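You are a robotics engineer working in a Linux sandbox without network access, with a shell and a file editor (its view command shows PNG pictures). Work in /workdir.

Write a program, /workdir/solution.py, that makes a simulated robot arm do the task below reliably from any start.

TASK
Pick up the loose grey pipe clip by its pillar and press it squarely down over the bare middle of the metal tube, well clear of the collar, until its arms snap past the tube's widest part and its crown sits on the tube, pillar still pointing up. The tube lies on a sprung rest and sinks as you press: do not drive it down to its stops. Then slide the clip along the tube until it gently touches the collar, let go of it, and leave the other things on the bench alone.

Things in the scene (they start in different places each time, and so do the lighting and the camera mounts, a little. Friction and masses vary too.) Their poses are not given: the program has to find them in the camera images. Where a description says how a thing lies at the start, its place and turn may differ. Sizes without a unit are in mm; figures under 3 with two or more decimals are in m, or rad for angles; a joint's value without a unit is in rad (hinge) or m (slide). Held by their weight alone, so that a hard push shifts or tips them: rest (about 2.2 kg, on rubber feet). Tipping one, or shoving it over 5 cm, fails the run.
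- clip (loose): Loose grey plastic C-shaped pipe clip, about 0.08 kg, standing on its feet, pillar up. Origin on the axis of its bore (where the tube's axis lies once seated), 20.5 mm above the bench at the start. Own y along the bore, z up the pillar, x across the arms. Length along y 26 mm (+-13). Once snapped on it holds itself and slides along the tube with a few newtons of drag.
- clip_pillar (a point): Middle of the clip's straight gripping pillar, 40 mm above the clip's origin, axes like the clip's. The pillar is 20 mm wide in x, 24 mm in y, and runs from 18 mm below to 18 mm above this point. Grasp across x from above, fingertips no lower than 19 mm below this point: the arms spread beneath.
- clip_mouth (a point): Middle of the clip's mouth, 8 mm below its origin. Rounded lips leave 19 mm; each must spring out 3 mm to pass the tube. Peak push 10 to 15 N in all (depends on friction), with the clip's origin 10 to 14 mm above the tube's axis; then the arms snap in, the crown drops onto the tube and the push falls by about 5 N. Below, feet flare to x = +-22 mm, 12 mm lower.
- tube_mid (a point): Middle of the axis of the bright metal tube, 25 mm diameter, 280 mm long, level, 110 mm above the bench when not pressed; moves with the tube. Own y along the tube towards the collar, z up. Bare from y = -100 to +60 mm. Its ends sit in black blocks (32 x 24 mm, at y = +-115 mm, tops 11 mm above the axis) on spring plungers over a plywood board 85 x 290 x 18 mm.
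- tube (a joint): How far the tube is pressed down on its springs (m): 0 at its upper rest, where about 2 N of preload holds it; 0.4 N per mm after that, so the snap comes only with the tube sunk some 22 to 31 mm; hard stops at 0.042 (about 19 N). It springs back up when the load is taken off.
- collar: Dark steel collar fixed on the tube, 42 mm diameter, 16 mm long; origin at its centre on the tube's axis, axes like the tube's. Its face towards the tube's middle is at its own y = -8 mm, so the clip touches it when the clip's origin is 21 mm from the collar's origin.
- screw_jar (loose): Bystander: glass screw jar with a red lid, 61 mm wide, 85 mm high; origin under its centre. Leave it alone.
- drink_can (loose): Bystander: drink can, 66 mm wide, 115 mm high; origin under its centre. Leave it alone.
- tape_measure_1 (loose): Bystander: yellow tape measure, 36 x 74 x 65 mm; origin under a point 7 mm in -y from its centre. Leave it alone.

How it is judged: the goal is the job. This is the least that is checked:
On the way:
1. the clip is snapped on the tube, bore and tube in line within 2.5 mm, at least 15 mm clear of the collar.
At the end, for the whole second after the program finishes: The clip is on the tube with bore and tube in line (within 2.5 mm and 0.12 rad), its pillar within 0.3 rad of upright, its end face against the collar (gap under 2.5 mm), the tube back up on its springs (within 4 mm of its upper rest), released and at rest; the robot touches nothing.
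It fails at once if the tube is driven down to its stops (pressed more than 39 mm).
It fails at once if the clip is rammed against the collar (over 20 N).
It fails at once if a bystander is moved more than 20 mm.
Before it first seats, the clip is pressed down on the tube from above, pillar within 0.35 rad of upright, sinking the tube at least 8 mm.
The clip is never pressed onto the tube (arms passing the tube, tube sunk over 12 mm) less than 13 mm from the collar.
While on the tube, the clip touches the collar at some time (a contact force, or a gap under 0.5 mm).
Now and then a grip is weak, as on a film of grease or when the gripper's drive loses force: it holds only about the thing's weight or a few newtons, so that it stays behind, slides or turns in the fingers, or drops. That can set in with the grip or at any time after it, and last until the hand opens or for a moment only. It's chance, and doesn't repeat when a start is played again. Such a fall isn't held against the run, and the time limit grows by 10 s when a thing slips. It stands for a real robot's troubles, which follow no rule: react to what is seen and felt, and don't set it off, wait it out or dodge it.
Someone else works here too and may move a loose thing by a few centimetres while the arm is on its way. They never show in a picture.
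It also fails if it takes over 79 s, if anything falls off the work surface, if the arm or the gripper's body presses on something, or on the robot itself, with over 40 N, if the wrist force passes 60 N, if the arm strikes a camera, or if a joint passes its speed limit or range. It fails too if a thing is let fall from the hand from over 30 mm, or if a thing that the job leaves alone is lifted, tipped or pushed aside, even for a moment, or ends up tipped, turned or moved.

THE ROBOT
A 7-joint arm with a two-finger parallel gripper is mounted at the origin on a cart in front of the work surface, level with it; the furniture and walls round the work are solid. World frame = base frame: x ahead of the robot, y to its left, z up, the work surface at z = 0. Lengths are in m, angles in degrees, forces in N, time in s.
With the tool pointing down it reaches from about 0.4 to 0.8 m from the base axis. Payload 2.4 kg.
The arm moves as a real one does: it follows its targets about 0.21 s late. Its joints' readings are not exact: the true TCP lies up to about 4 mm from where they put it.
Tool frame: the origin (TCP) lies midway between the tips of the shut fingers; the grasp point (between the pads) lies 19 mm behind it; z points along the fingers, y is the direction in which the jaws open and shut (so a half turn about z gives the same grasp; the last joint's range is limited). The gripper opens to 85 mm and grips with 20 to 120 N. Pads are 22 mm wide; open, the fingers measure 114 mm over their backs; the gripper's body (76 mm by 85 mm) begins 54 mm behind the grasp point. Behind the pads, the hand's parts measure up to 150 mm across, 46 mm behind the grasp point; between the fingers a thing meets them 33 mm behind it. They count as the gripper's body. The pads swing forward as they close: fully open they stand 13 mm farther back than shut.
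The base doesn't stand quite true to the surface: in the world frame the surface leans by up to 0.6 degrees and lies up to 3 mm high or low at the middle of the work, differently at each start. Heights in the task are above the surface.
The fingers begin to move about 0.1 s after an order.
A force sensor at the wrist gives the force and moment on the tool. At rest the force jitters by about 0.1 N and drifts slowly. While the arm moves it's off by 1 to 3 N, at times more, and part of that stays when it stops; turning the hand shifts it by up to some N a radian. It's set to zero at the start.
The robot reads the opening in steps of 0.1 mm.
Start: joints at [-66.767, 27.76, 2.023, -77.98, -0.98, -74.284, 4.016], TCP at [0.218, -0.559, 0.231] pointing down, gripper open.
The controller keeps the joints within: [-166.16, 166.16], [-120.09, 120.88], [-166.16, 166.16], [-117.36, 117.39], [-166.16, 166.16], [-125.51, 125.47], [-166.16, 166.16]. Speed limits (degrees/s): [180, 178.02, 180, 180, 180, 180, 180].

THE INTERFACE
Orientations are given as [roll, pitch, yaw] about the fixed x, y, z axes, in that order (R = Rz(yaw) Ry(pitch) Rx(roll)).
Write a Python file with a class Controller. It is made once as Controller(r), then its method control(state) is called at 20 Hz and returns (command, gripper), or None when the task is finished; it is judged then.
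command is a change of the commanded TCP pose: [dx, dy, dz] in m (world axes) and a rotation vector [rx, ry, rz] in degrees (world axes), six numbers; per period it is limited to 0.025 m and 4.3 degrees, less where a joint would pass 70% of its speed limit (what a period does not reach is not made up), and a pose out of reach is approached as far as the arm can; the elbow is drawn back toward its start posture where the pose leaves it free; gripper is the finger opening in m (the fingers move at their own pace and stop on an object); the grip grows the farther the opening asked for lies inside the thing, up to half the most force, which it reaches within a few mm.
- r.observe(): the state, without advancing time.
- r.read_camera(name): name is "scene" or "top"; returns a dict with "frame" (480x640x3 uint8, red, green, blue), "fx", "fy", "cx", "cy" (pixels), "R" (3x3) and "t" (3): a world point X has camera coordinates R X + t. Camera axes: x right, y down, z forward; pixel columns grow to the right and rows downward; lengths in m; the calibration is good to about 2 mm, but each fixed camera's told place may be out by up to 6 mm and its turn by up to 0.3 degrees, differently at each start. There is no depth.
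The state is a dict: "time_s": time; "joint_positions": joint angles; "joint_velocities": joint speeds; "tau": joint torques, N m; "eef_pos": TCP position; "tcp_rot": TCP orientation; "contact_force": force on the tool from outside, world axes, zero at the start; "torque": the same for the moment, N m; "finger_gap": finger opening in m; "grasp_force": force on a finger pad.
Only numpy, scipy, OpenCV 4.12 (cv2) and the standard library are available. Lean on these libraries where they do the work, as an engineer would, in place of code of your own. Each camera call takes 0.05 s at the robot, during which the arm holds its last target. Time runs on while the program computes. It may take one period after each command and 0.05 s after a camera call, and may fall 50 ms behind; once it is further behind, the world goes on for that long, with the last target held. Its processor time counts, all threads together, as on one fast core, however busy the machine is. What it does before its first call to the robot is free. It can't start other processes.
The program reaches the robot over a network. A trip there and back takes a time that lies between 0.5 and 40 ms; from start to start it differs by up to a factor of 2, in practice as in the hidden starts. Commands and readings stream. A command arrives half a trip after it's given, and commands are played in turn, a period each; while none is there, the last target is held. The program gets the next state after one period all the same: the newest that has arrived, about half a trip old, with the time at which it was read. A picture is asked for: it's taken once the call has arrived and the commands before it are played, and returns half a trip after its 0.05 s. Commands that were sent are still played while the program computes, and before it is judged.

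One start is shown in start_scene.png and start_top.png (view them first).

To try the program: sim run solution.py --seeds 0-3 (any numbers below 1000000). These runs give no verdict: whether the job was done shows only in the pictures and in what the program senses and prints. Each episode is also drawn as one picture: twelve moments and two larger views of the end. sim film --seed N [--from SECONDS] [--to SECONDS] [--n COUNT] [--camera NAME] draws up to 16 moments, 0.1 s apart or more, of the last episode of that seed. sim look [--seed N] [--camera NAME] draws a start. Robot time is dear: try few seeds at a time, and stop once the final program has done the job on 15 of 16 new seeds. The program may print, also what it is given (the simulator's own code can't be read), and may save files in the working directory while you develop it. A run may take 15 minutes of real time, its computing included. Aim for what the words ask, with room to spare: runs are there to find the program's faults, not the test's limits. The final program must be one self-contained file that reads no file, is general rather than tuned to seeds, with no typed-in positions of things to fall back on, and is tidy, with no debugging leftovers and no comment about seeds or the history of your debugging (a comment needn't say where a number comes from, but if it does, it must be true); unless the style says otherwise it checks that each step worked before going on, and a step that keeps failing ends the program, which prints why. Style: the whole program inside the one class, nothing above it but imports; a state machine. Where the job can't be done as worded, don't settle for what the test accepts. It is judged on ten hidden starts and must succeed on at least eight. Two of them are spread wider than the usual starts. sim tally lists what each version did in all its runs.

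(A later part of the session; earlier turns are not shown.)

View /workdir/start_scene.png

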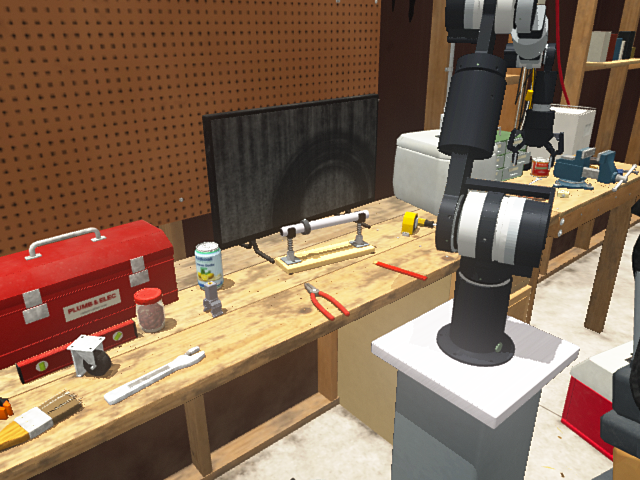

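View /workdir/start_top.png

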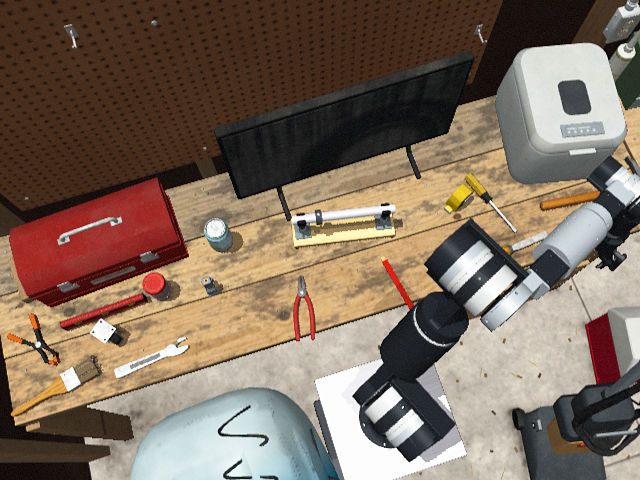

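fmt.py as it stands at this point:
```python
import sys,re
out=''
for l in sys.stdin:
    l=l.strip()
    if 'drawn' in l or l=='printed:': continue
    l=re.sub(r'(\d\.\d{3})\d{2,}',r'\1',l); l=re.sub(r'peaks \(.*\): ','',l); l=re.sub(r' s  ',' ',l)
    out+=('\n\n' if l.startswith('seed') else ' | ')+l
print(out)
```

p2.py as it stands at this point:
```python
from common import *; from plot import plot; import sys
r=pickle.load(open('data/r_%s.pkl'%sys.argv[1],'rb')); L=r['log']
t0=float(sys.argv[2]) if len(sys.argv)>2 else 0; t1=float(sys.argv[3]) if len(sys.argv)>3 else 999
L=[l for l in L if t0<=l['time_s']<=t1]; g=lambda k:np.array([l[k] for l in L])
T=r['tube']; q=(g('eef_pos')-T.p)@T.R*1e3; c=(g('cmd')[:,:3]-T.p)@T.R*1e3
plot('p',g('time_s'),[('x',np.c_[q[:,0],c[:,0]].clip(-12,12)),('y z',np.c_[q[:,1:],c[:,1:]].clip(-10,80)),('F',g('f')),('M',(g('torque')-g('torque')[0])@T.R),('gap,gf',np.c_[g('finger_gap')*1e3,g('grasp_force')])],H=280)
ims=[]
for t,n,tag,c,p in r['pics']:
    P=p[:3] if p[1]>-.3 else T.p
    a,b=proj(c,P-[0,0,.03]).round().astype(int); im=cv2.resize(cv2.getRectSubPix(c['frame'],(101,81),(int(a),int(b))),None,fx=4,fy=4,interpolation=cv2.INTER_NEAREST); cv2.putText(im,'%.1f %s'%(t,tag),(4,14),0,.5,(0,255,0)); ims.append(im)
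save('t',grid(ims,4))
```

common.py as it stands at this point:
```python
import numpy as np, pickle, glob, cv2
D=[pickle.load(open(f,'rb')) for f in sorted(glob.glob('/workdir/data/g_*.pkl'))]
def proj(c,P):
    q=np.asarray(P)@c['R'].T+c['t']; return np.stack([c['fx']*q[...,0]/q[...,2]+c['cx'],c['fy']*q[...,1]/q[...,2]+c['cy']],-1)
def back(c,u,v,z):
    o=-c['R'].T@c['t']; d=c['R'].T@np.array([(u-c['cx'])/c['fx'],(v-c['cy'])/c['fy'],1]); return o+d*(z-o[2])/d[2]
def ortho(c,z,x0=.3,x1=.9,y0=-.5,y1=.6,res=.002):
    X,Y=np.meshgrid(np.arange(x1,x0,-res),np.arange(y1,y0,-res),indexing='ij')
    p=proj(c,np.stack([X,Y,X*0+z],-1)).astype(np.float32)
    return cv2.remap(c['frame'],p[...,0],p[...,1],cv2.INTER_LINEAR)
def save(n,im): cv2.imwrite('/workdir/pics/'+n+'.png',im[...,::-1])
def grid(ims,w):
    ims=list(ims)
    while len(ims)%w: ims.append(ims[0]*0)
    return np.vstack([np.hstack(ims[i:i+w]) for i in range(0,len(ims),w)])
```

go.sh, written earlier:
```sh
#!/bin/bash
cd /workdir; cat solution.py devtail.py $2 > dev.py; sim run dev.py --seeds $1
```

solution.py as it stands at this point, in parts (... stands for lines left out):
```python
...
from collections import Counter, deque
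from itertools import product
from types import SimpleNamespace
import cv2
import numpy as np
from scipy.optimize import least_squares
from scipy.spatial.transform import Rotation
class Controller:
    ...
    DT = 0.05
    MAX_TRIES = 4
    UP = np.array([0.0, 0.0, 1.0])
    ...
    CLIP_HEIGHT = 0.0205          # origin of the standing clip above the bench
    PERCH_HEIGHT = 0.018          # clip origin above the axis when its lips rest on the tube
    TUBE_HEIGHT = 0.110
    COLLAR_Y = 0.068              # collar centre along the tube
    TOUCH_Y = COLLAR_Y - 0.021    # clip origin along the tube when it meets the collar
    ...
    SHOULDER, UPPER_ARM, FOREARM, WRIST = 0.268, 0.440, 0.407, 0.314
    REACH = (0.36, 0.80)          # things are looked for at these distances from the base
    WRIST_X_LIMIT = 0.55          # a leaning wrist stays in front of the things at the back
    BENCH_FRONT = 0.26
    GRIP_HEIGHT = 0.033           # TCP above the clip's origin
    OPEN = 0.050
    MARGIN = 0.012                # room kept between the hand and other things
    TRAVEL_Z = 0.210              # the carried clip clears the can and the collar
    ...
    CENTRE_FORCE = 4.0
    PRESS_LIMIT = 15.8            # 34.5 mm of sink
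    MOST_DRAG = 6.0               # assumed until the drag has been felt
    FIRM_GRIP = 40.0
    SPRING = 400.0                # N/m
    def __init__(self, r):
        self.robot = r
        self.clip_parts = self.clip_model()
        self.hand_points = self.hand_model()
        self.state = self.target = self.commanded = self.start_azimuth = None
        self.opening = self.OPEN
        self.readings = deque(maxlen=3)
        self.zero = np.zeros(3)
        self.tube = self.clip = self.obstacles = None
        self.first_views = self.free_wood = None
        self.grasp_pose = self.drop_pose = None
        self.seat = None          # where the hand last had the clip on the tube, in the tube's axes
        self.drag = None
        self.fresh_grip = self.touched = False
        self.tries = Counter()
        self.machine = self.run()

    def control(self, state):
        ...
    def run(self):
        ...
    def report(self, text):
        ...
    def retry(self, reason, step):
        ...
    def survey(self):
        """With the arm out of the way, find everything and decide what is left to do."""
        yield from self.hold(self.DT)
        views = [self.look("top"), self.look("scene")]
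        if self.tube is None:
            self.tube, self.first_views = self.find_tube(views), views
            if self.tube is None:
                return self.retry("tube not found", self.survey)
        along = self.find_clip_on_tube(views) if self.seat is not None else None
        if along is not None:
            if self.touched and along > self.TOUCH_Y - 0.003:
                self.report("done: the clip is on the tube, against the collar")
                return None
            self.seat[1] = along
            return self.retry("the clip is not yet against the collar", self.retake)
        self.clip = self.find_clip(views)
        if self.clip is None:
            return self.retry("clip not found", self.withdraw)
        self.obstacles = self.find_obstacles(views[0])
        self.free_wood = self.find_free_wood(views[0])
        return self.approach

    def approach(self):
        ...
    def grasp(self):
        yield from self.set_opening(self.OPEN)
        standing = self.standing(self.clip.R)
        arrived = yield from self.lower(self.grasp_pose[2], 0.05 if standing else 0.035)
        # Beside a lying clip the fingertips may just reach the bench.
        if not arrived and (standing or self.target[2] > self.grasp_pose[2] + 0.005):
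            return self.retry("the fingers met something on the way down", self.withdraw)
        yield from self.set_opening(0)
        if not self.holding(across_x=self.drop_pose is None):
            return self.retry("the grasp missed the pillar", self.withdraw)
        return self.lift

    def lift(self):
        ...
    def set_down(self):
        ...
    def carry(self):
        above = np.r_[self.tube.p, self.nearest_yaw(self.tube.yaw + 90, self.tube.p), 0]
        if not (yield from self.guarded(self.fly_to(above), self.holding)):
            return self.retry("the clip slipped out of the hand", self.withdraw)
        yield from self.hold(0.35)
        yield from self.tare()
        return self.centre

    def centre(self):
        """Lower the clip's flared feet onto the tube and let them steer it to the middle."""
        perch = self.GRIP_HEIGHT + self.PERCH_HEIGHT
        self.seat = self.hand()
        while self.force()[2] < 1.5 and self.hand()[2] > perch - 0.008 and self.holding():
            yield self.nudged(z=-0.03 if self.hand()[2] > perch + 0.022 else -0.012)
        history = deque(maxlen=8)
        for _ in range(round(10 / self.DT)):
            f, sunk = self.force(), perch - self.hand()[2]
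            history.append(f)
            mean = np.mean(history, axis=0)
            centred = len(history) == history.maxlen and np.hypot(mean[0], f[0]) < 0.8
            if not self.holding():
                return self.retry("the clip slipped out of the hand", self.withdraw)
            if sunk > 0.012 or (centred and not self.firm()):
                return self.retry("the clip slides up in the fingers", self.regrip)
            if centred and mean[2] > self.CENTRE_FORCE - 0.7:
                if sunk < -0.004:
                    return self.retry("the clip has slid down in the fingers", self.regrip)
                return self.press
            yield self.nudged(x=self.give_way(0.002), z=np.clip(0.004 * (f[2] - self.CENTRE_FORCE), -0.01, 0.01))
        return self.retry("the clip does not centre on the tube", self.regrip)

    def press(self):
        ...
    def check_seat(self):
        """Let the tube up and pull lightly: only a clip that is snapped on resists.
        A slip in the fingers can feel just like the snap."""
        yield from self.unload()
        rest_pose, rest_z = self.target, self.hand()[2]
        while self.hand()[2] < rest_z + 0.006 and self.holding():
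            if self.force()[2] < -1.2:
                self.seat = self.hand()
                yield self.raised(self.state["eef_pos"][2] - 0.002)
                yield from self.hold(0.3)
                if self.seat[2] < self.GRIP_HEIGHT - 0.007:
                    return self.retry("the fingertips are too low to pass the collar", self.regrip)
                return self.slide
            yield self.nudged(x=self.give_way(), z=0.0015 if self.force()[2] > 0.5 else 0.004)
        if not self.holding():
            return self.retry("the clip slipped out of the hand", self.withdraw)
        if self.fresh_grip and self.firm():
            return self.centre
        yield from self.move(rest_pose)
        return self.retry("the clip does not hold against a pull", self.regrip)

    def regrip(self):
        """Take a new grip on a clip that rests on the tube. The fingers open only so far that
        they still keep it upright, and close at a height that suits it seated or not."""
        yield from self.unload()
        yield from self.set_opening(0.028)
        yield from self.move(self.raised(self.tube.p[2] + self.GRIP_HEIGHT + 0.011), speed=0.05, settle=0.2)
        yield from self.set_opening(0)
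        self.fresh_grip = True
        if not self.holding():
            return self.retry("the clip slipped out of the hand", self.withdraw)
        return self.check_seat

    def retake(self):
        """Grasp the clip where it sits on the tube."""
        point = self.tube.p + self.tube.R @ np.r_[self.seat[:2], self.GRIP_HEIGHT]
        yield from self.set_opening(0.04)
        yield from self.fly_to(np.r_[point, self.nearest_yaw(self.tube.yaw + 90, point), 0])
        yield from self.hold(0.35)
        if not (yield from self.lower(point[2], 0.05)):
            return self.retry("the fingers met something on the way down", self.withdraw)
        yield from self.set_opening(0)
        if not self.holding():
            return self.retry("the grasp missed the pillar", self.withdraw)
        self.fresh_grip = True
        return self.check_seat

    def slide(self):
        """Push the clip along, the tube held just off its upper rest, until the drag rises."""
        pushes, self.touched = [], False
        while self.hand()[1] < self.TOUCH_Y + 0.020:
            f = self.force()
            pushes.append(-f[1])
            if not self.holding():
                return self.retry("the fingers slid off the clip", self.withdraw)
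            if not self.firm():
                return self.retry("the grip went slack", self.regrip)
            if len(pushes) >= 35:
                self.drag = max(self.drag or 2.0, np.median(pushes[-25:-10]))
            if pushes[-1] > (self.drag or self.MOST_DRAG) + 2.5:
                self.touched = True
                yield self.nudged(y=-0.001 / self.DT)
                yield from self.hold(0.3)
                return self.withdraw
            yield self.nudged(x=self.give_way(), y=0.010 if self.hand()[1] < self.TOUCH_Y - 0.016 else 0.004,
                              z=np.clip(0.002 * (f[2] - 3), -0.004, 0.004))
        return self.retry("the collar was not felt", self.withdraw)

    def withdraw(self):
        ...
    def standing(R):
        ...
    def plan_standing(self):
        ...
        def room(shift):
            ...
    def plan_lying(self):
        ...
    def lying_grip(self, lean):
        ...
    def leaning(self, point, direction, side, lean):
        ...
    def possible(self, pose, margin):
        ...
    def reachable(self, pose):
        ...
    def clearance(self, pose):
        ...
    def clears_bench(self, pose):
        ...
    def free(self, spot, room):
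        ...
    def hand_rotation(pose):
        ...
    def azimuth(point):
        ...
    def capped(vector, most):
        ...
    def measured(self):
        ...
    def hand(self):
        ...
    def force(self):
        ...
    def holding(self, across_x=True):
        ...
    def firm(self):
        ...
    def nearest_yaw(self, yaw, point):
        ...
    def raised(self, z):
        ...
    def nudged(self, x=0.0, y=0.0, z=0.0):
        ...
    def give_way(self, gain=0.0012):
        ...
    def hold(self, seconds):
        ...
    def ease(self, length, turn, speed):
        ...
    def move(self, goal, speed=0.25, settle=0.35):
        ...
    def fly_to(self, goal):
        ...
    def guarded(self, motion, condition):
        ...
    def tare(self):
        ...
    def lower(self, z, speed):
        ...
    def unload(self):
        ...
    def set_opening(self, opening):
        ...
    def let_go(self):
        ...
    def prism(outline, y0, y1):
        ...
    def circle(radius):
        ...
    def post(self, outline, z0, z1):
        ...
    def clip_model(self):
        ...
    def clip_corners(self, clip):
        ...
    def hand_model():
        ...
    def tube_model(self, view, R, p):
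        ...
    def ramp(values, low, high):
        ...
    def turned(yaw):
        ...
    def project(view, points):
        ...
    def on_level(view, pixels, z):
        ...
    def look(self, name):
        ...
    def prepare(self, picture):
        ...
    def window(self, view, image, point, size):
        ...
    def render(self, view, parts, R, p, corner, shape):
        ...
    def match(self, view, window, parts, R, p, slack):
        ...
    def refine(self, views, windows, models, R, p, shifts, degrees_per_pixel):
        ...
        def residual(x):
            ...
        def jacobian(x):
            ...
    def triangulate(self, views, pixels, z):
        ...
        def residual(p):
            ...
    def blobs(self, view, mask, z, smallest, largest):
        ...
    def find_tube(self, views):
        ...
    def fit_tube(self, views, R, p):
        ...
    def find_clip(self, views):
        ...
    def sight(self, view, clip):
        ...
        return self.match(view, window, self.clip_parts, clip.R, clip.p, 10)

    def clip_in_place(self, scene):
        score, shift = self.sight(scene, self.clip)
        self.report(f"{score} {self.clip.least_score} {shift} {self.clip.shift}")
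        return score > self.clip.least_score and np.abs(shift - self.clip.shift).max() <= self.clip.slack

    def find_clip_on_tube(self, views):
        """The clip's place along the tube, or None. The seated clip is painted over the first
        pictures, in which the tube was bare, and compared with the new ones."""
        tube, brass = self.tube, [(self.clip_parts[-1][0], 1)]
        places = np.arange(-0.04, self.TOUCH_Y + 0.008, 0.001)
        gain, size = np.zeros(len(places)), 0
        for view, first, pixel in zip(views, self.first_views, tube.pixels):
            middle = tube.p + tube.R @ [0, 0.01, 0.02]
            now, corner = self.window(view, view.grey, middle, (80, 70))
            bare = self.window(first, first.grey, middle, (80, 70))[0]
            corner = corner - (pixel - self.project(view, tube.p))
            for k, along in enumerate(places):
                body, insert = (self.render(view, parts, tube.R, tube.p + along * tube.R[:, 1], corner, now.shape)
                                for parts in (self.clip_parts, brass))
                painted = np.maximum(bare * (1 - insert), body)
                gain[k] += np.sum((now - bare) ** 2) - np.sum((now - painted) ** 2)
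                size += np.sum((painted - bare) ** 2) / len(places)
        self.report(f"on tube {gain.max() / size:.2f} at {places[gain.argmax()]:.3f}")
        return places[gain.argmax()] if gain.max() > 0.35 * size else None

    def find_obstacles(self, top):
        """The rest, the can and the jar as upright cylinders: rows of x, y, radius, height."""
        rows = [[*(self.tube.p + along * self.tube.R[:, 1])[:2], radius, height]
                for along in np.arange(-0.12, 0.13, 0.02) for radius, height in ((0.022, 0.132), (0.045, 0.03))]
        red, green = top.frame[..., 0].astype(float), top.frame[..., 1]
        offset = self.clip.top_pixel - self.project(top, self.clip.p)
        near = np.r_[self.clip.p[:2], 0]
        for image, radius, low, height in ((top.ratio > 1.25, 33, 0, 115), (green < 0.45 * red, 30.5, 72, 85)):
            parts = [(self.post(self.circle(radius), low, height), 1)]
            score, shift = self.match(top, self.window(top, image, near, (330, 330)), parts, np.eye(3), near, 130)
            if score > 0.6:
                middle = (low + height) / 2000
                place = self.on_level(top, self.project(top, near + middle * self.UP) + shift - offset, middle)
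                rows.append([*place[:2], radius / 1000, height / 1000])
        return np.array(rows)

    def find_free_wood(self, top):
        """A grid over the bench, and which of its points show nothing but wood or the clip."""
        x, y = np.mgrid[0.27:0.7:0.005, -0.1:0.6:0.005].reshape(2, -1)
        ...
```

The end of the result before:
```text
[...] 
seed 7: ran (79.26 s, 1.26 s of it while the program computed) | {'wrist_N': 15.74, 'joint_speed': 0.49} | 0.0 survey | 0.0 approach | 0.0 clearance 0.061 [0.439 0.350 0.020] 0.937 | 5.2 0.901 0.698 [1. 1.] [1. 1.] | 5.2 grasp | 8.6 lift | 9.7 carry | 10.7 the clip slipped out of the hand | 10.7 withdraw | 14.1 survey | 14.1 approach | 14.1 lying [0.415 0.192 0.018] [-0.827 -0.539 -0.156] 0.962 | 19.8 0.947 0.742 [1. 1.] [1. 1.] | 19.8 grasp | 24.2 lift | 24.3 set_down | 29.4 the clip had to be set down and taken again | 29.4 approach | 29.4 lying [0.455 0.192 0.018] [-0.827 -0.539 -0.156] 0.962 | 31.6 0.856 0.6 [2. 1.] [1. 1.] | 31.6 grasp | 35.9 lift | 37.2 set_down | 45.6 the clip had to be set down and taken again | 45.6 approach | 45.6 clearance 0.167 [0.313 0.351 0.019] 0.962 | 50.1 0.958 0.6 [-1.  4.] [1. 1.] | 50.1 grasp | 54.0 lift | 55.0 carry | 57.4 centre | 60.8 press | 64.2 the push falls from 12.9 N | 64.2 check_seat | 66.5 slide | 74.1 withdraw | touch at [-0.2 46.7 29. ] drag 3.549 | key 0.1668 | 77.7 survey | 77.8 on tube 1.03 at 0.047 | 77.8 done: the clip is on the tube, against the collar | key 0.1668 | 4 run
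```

```bash
cd /workdir; sim film --seed 6 --from 33 --to 47 --n 12 --camera scene; cat > inj_grease.py <<'E'

_Dev=Controller
class Controller(_Dev):
    """weak grip with a pad force that still reads normal, until the hand opens"""
    t0=None; over=False; g=None; plan=None
    def control(s,st):
        if s.plan is None and s.pics:
            s.plan={'0.1627':('centre',0.0),'0.1524':('press',1.9),'0.1668':('slide',2.0),'0.1400':('check_seat',0.0),'0.1310':('press',2.6)}['%.4f'%abs(s.pics[0][3]['t'][0])]
        on=s.t0 is not None and st['time_s']>s.t0 and not s.over
        real=st['grasp_force']
        if on: st=dict(st,grasp_force=60.)
        out=super().control(st)
        if out is None: return None
        if s.plan and s.tag==s.plan[0] and s.t0 is None: s.t0=st['time_s']+s.plan[1]; print('weak from',s.t0)
        if on:
            if out[1]>0.022: s.over=True; print('pad force was',real,s.g); return out
            s.g=0.0196 if s.g is None else s.g+np.clip((real-1.5)*1e-5,-4e-5,4e-5)
            return out[0],s.g
        return out
E
(./go.sh 4-5 inj_grease.py; ./go.sh 7 inj_grease.py; ./go.sh 11-12 inj_grease.py) | python3 fmt.py
```

```text
picture: /workdir/pics/part_0_6.png


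seed 4: ran (50.84 s, 0.53 s of it while the program computed) | {'wrist_N': 11.33, 'joint_speed': 0.24} | 0.0 survey | 0.0 approach | 0.0 clearance 0.046 [0.453 0.340 0.021] 0.975 | 5.2 0.979 0.790 [-1. -1.] [-1. -1.] | 5.2 grasp | 8.6 lift | 9.6 carry | 12.1 centre | weak from 12.0583 | 14.5 the clip has slid down in the fingers | 14.5 regrip | pad force was 1.148 0.020 | 17.5 the clip slipped out of the hand | 17.5 withdraw | 21.4 survey | 21.5 on tube 0.58 at 0.001 | 21.5 the clip is not yet against the collar | 21.5 retake | 26.4 the fingers met something on the way down | 26.4 withdraw | 29.3 survey | 29.4 on tube 0.79 at 0.002 | 29.4 the clip is not yet against the collar | 29.4 retake | 35.3 the grasp missed the pillar | 35.3 withdraw | 39.3 survey | 39.4 on tube 0.82 at 0.002 | 39.4 the clip is not yet against the collar | 39.4 retake | 45.3 the grasp missed the pillar | 45.3 withdraw | 49.3 survey | 49.4 on tube 0.81 at 0.002 | 49.4 giving up: the clip is not yet against the collar | key 0.1627

seed 5: ran (47.41 s, 0.48 s of it while the program computed) | {'wrist_N': 13.47, 'joint_speed': 0.2} | 0.0 survey | 0.0 approach | 0.0 clearance 0.093 [0.399 0.315 0.021] 0.967 | 5.2 0.950 0.757 [-1. -1.] [-1. -1.] | 5.2 grasp | 8.6 lift | 9.6 carry | 11.6 centre | 15.0 press | weak from 16.9417 | 17.5 the push falls from 11.6 N | 17.5 check_seat | 22.4 the clip does not hold against a pull | 22.4 regrip | pad force was 2.070 0.020 | 24.5 check_seat | 26.4 centre | 28.2 press | 32.5 the push falls from 14.4 N | 32.5 check_seat | 35.1 slide | 42.2 withdraw | touch at [ 0.8 45.  24.5] drag 4.642 | 45.8 survey | 45.9 on tube 0.96 at 0.046 | 45.9 done: the clip is on the tube, against the collar | key 0.1524 | 2 run

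seed 7: ran (59.08 s, 0.62 s of it while the program computed) | {'wrist_N': 12.19, 'joint_speed': 0.22} | 0.0 survey | 0.0 approach | 0.0 clearance 0.061 [0.439 0.350 0.020] 0.937 | 5.3 0.900 0.698 [1. 1.] [1. 1.] | 5.3 grasp | 8.7 lift | 10.4 the grip went slack | 10.4 grasp | 13.1 lift | 14.1 carry | 16.3 centre | 20.0 press | 23.3 the push falls from 12.8 N | 23.3 check_seat | 25.7 slide | weak from 27.7083 | 34.5 withdraw | touch at [ 0.2 51.  13.4] drag 3.581 | pad force was 3.872 0.019 | 38.2 survey | 38.3 on tube 1.02 at 0.022 | 38.3 the clip is not yet against the collar | 38.3 retake | 44.1 check_seat | 46.3 the clip does not hold against a pull | 46.3 regrip | 48.2 check_seat | 48.7 slide | 54.0 withdraw | touch at [-0.  46.8 40.3] drag 3.581 | 57.5 survey | 57.6 on tube 1.03 at 0.047 | 57.6 done: the clip is on the tube, against the collar | key 0.1668 | 1 run

seed 11: ran (38.46 s, 0.48 s of it while the program computed) | {'wrist_N': 11.83, 'joint_speed': 0.21} | 0.0 survey | 0.0 approach | 0.0 clearance 0.034 [0.533 0.286 0.019] 0.971 | 5.0 0.981 0.777 [-1.  1.] [-1.  1.] | 5.0 grasp | 8.4 lift | 9.4 carry | 11.8 centre | 18.2 press | 21.5 the push falls from 12.7 N | 21.5 check_seat | weak from 21.5 | 23.4 the clip does not hold against a pull | 23.4 regrip | pad force was 3.135 0.020 | 25.6 check_seat | 26.4 slide | 33.5 withdraw | touch at [10.6 45.5 42.5] drag 3.238 | 37.0 survey | 37.0 on tube 1.03 at 0.047 | 37.0 done: the clip is on the tube, against the collar | key 0.1400

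seed 12: ran (47.07 s, 0.53 s of it while the program computed) | {'wrist_N': 11.8, 'joint_speed': 0.38} | 0.0 survey | 0.0 approach | 0.0 clearance 0.061 [0.440  0.306 0.020] 0.975 | 5.1 0.965 0.771 [1. 0.] [1. 0.] | 5.1 grasp | 8.5 lift | 9.6 carry | 11.5 centre | 15.0 press | weak from 17.6167 | 18.1 the push falls from 12.2 N | 18.1 check_seat | 22.7 the clip does not hold against a pull | 22.7 regrip | pad force was 1.017 0.020 | 25.4 check_seat | 27.4 centre | 29.1 press | 32.2 the push falls from 12.6 N | 32.2 check_seat | 34.5 slide | 41.8 withdraw | touch at [ 2.1 45.4 23.9] drag 3.193 | 45.5 survey | 45.6 on tube 0.89 at 0.047 | 45.6 done: the clip is on the tube, against the collar | key 0.1310 | 2 run
```

View /workdir/pics/part_0_6.png

```bash
cd /workdir; python3 p2.py 0.1668 24 55; cp pics/p.png pics/p7.png; python3 p2.py 0.1627 11 19; sim film --seed 4 --from 12 --to 19 --n 12
```

View /workdir/pics/p.png

View /workdir/pics/t.png

View /workdir/pics/p7.png

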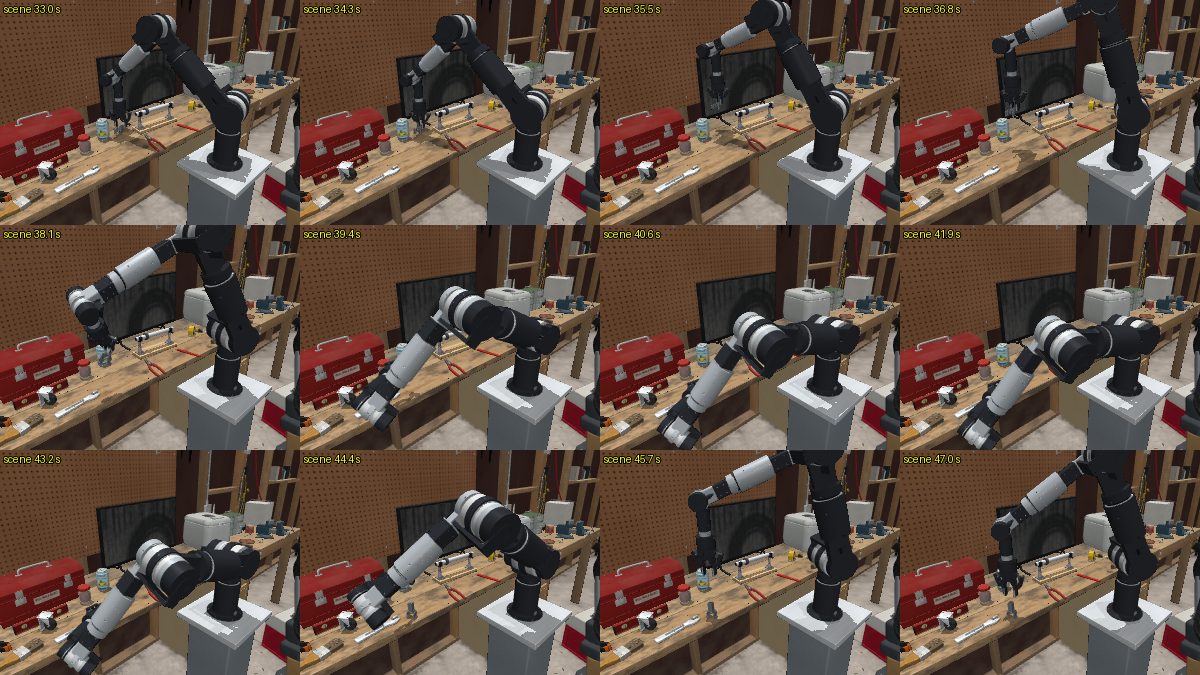

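```text
picture: /workdir/pics/part_1_4.png
```

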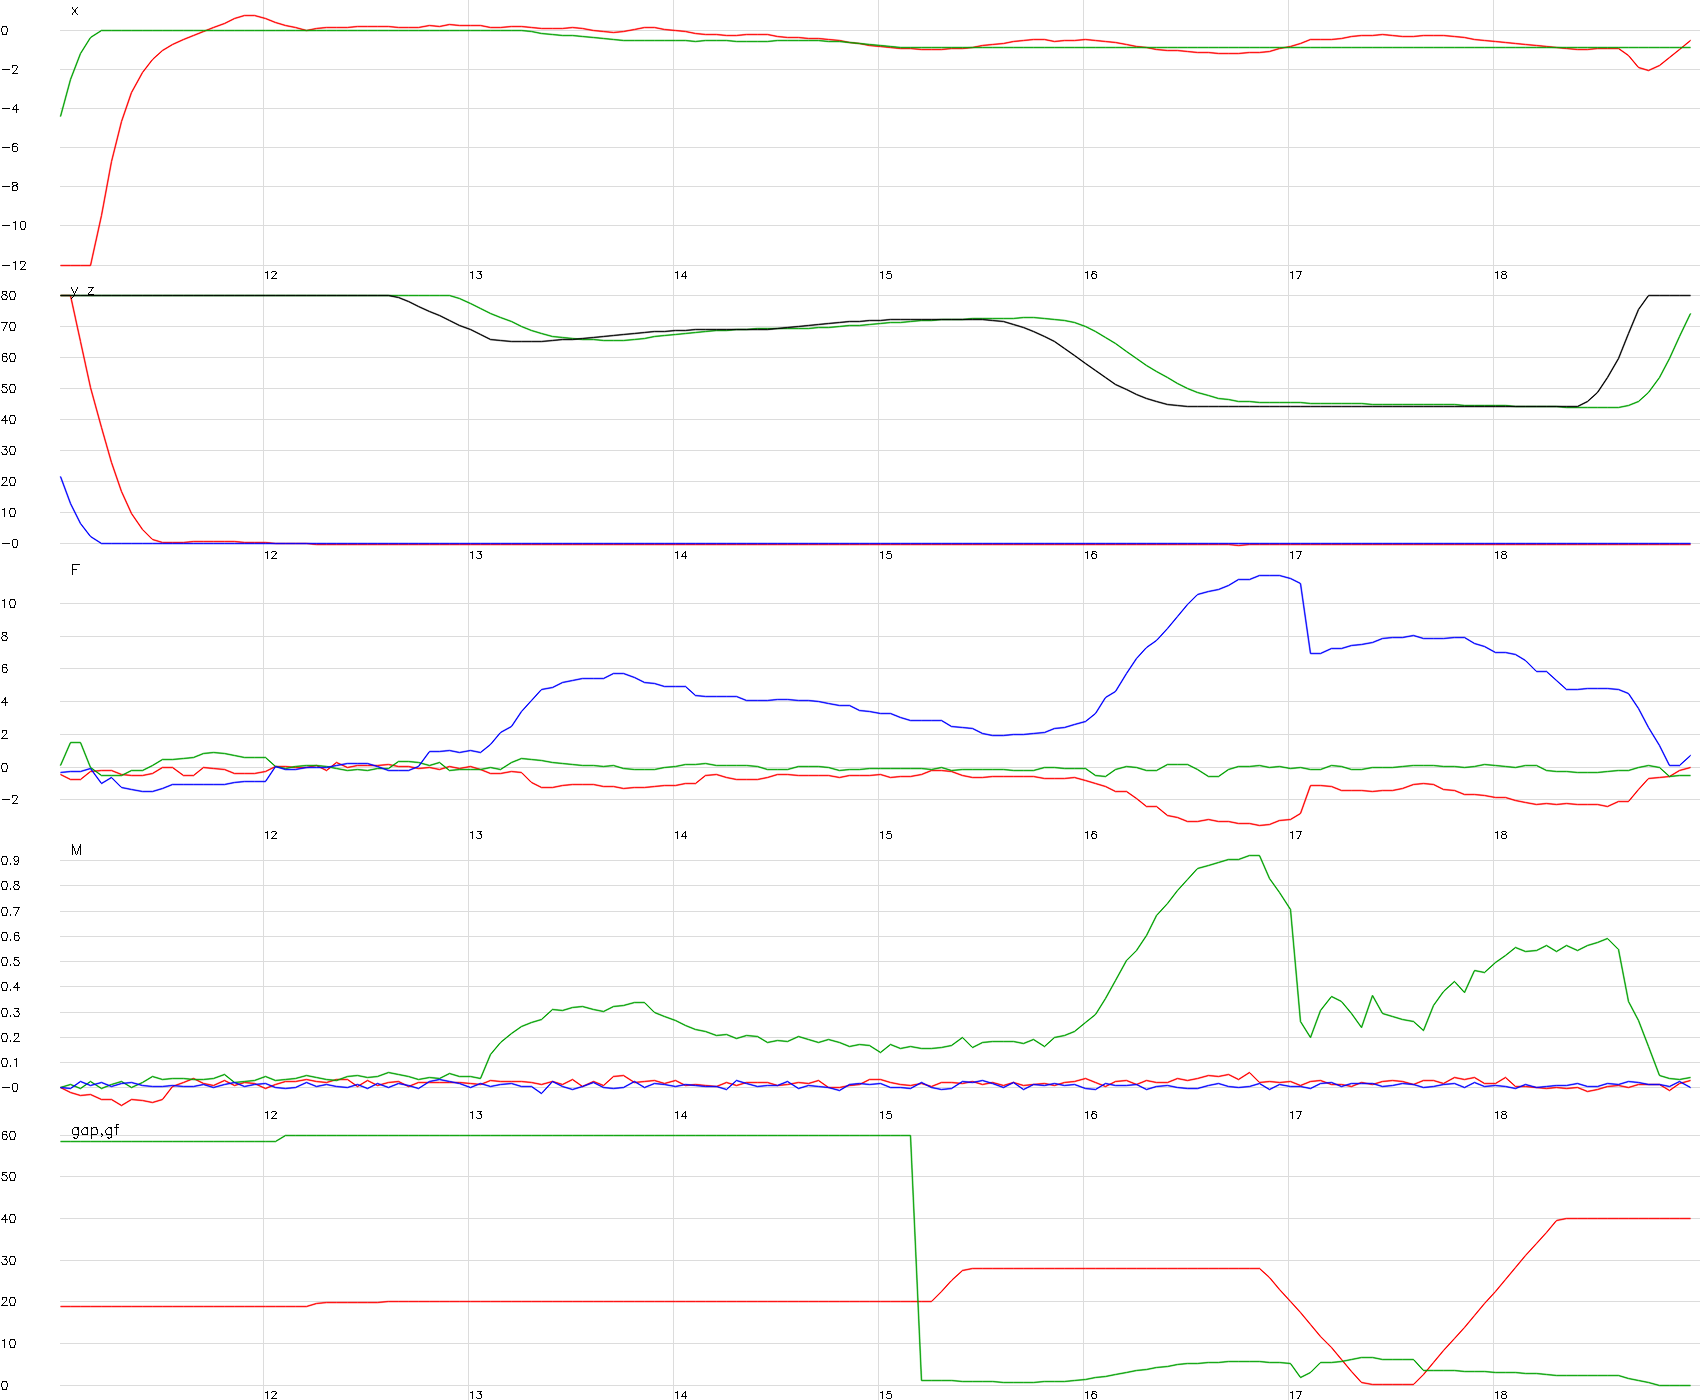

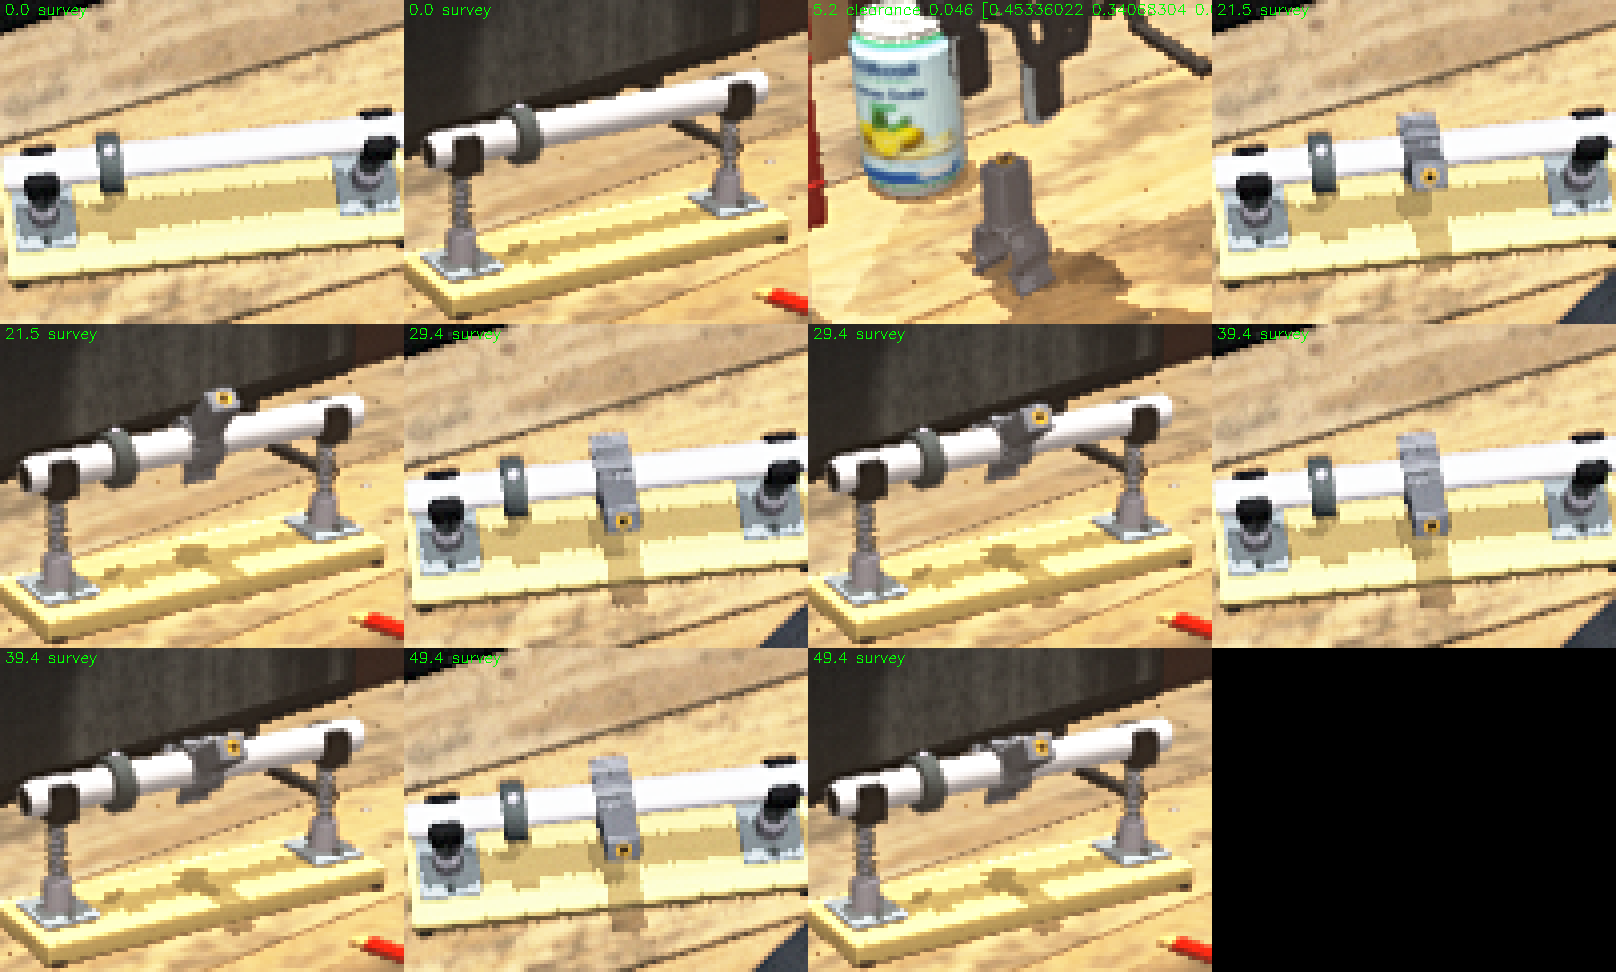

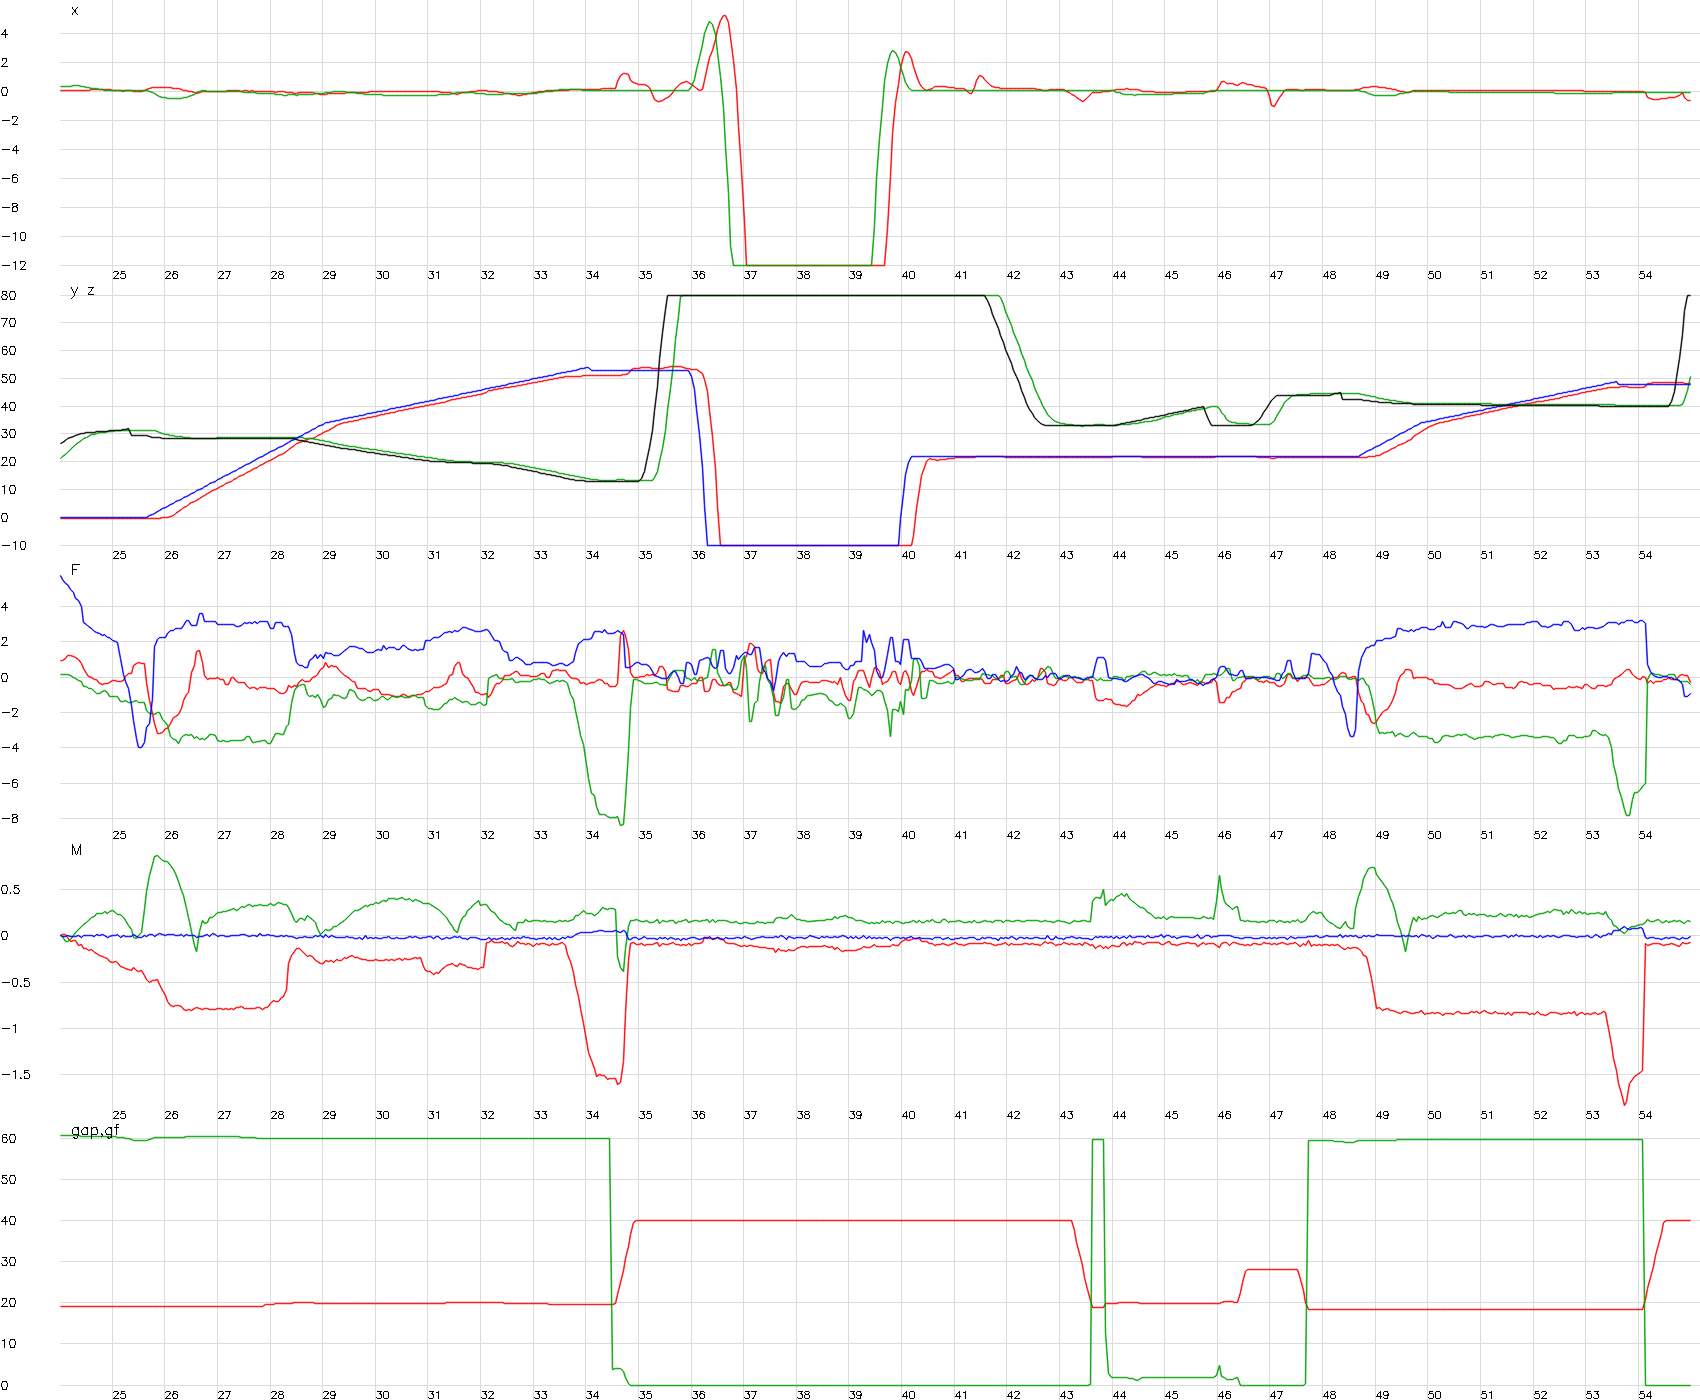

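```bash
cd /workdir; cp data/r_0.1627.pkl rolled.pkl; cat > edit6.py <<'E'
s=open('solution.py').read()
def rep(a,b):
    global s
    assert a in s,a
    s=s.replace(a,b)
a=s.index("        along = self.find_clip_on_tube(views) if"); b=s.index("        self.clip = self.find_clip(views)")
s=s[:a]+'''        self.on_tube = self.find_clip_on_tube(views) if self.across is not None else None
        if self.on_tube is not None:
            along, roll, lift = self.on_tube
            if self.touched and along > self.TOUCH_Y - 0.003 and abs(roll) < 10 and lift == 0:
                self.report("done: the clip is on the tube, upright and against the collar")
                return None
            return self.retry("the clip is on the tube but not yet in its place", self.retake)
'''+s[b:]
rep("        self.seat = None          # where the hand last had the clip on the tube, in the tube's axes\n","        self.across = None        # the hand's sideways offset from the tube as seen, found by feel\n")
rep("self.tube = self.clip = self.obstacles","self.tube = self.clip = self.on_tube = self.obstacles")
rep('''        self.seat = self.hand()
        while self.force()[2] < 1.5''','''        while self.force()[2] < 1.5''')
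rep('''        above = np.r_[self.tube.p, self.nearest''','''        self.across, self.touched = self.across or 0.0, False
        above = np.r_[self.tube.p, self.nearest''')
rep('''            history.append(f)
''','''            history.append(f)
            self.across = self.hand()[0]
''')
rep("if sunk < -0.004:","if sunk < -0.006:")
rep('''                self.seat = self.hand()
                yield self.raised''','''                self.across, _, height = self.hand()
                yield self.raised''')
rep("if self.seat[2] < self.GRIP_HEIGHT - 0.007:","if height < self.GRIP_HEIGHT - 0.007:")
rep('''        yield from self.move(self.raised(self.tube.p[2] + self.GRIP_HEIGHT + 0.011), speed=0.05, settle=0.2)
''','''        shift = self.move(self.raised(self.tube.p[2] + self.GRIP_HEIGHT + 0.011), speed=0.025, settle=0.2)
        if not (yield from self.guarded(shift, lambda: self.force()[2] < 3.5)):
            return self.retry("the fingers met something on the way down", self.withdraw)
''')
a=s.index("    def retake"); b=s.index("        yield from self.set_opening(0)\n",a)
s=s[:a]+'''    def retake(self):
        """Grasp the clip where it is on the tube. If it leans, straddle it first and push it upright."""
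        along, roll, lift = self.on_tube
        point = self.tube.p + self.tube.R @ [self.across, along, self.GRIP_HEIGHT + lift]
        upright = np.r_[point, self.nearest_yaw(self.tube.yaw + 90, point), 0]
        sway = (0.058 + lift) * np.sin(np.radians(roll))
        sag = (0.040 + lift) * (1 - np.cos(np.radians(roll)))
        astride = upright + np.r_[self.tube.R @ [sway / 2, 0, -min(sag, 0.012 + lift)], 0, 0]
        yield from self.set_opening(min(0.044 + abs(sway), 0.085))
        yield from self.fly_to(astride)
        yield from self.hold(0.35)
        if not (yield from self.lower(astride[2], 0.04)):
            return self.retry("the fingers met something on the way down", self.withdraw)
        yield from self.move(np.r_[upright[:2], astride[2:]], speed=0.03, settle=0)
        yield from self.set_opening(0.040)
        yield from self.move(upright, speed=0.03, settle=0.2)
'''+s[b:]
rep('''        pushes, self.touched = [], False
''','''        pushes, start_z, self.touched = [], self.hand()[2], False
''')
rep('''            if not self.holding():
                return self.retry("the fingers slid off the clip", self.withdraw)''','''            if not self.holding() or self.hand()[2] < start_z - 0.006:
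                return self.retry("the fingers slide on the clip", self.withdraw)''')
a=s.index("    def find_clip_on_tube"); b=s.index("    def find_obstacles")
s=s[:a]+'''    def find_clip_on_tube(self, views):
        """The clip's place along the tube, its roll about it and how far it is from seated;
        or None. The clip is painted over the first pictures, in which the tube was bare,
        and compared with the new ones."""
        tube, insert_model = self.tube, [(self.clip_parts[-1][0], 1)]
        middle, pictures = tube.p + tube.R @ [0, 0.01, 0.02], []
        for view, first, pixel in zip(views, self.first_views, tube.pixels):
            now, corner = self.window(view, view.grey, middle, (84, 76))
            bare = self.window(first, first.grey, middle, (84, 76))[0]
            pictures.append((view, now, bare, corner - pixel + self.project(view, tube.p)))

        def explained(place):
            """How much of the change between the pictures this place accounts for, and how
            much change it would make."""
            along, roll, lift = place
            R = tube.R @ Rotation.from_euler("y", roll, degrees=True).as_matrix()
            p, gain, size = tube.p + R @ [0, along, lift], 0, 0
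            for view, now, bare, corner in pictures:
                body, insert = (self.render(view, parts, R, p, corner, now.shape)
                                for parts in (self.clip_parts, insert_model))
                painted = np.maximum(bare * (1 - insert), body)
                gain += np.sum((now - bare) ** 2) - np.sum((now - painted) ** 2)
                size += np.sum((painted - bare) ** 2)
            return gain, size

        lifts = (0, self.PERCH_HEIGHT)
        along, roll, _ = max(product(np.arange(-0.016, self.TOUCH_Y + 0.006, 0.007), range(-60, 61, 15), lifts),
                             key=explained)
        place = max(product(along + np.arange(-4, 5) / 1000, roll + np.arange(-9, 10, 3), lifts), key=explained)
        gain, size = explained(place)
        self.report(f"on tube {gain / size:.2f} at {np.round(place, 3)}")
        return place if gain > 0.4 * size else None

'''+s[b:]
open('solution.py','w').write(s)
E
python3 edit6.py; cat > tt.py <<'E'
from common import *; import time
from solution import Controller
C=Controller(None); C.state={'time_s':0}
for f in ['rolled.pkl']+glob.glob('data/r_*'):
    r=pickle.load(open(f,'rb')); C.tube=r['tube']; P=r['pics']; C.first_views=[C.prepare(p[3]) for p in P[:2]]
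    for i in range(2,len(P)-1):
        if P[i][1]=='top':
            t=time.time(); print(f,end=''); C.find_clip_on_tube([C.prepare(p[3]) for p in P[i:i+2]])
print(time.time()-t)
E
python3 tt.py
```

```text
rolled.pkl  0.0 s  on tube 0.99 at [ -0. -39.   0.]
rolled.pkl  0.0 s  on tube 1.02 at [ -0. -51.   0.]
rolled.pkl  0.0 s  on tube 0.99 at [ -0. -57.   0.]
rolled.pkl  0.0 s  on tube 0.99 at [ -0. -57.   0.]
data/r_0.1400.pkl  0.0 s  on tube 1.02 at [0.047 0.    0.   ]
data/r_0.1598.pkl  0.0 s  on tube -0.99 at [  0.051 -12.      0.018]
data/r_0.1598.pkl  0.0 s  on tube -1.04 at [  0.051 -12.      0.018]
data/r_0.1598.pkl  0.0 s  on tube 1.09 at [ 0.046 -3.     0.   ]
data/r_0.1501.pkl  0.0 s  on tube -0.97 at [ 0.051 -9.     0.018]
data/r_0.1501.pkl  0.0 s  on tube 1.06 at [0.046 0.    0.   ]
data/r_0.1524.pkl  0.0 s  on tube 1.06 at [0.046 0.    0.   ]
data/r_0.1184.pkl  0.0 s  on tube -0.48 at [-2.0e-02 -6.6e+01  1.8e-02]
data/r_0.1184.pkl  0.0 s  on tube 1.05 at [0.047 0.    0.   ]
data/r_0.1668.pkl  0.0 s  on tube 1.03 at [0.022 0.    0.   ]
data/r_0.1668.pkl  0.0 s  on tube 1.07 at [0.047 0.    0.   ]
data/r_0.1630.pkl  0.0 s  on tube 1.03 at [0.046 0.    0.   ]
data/r_0.1462.pkl  0.0 s  on tube -1.00 at [-0.011 -9.     0.018]
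data/r_0.1462.pkl  0.0 s  on tube 1.08 at [0.047 0.    0.   ]
data/r_0.1627.pkl  0.0 s  on tube 0.99 at [ -0. -39.   0.]
data/r_0.1627.pkl  0.0 s  on tube 1.02 at [ -0. -51.   0.]
data/r_0.1627.pkl  0.0 s  on tube 0.99 at [ -0. -57.   0.]
data/r_0.1627.pkl  0.0 s  on tube 0.99 at [ -0. -57.   0.]
data/r_0.1310.pkl  0.0 s  on tube 1.02 at [0.047 0.    0.   ]
data/r_0.1603.pkl  0.0 s  on tube 1.07 at [0.047 0.    0.   ]
data/r_0.1605.pkl  0.0 s  on tube 1.05 at [0.046 0.    0.   ]
data/r_0.1614.pkl  0.0 s  on tube -1.02 at [-1.8e-02 -3.0e+01  1.8e-02]
data/r_0.1614.pkl  0.0 s  on tube 1.12 at [0.046 0.    0.   ]
data/r_0.1387.pkl  0.0 s  on tube -1.00 at [ 5.1e-02 -5.4e+01  0.0e+00]
data/r_0.1387.pkl  0.0 s  on tube 0.98 at [0.046 0.    0.   ]
0.2207038402557373
```

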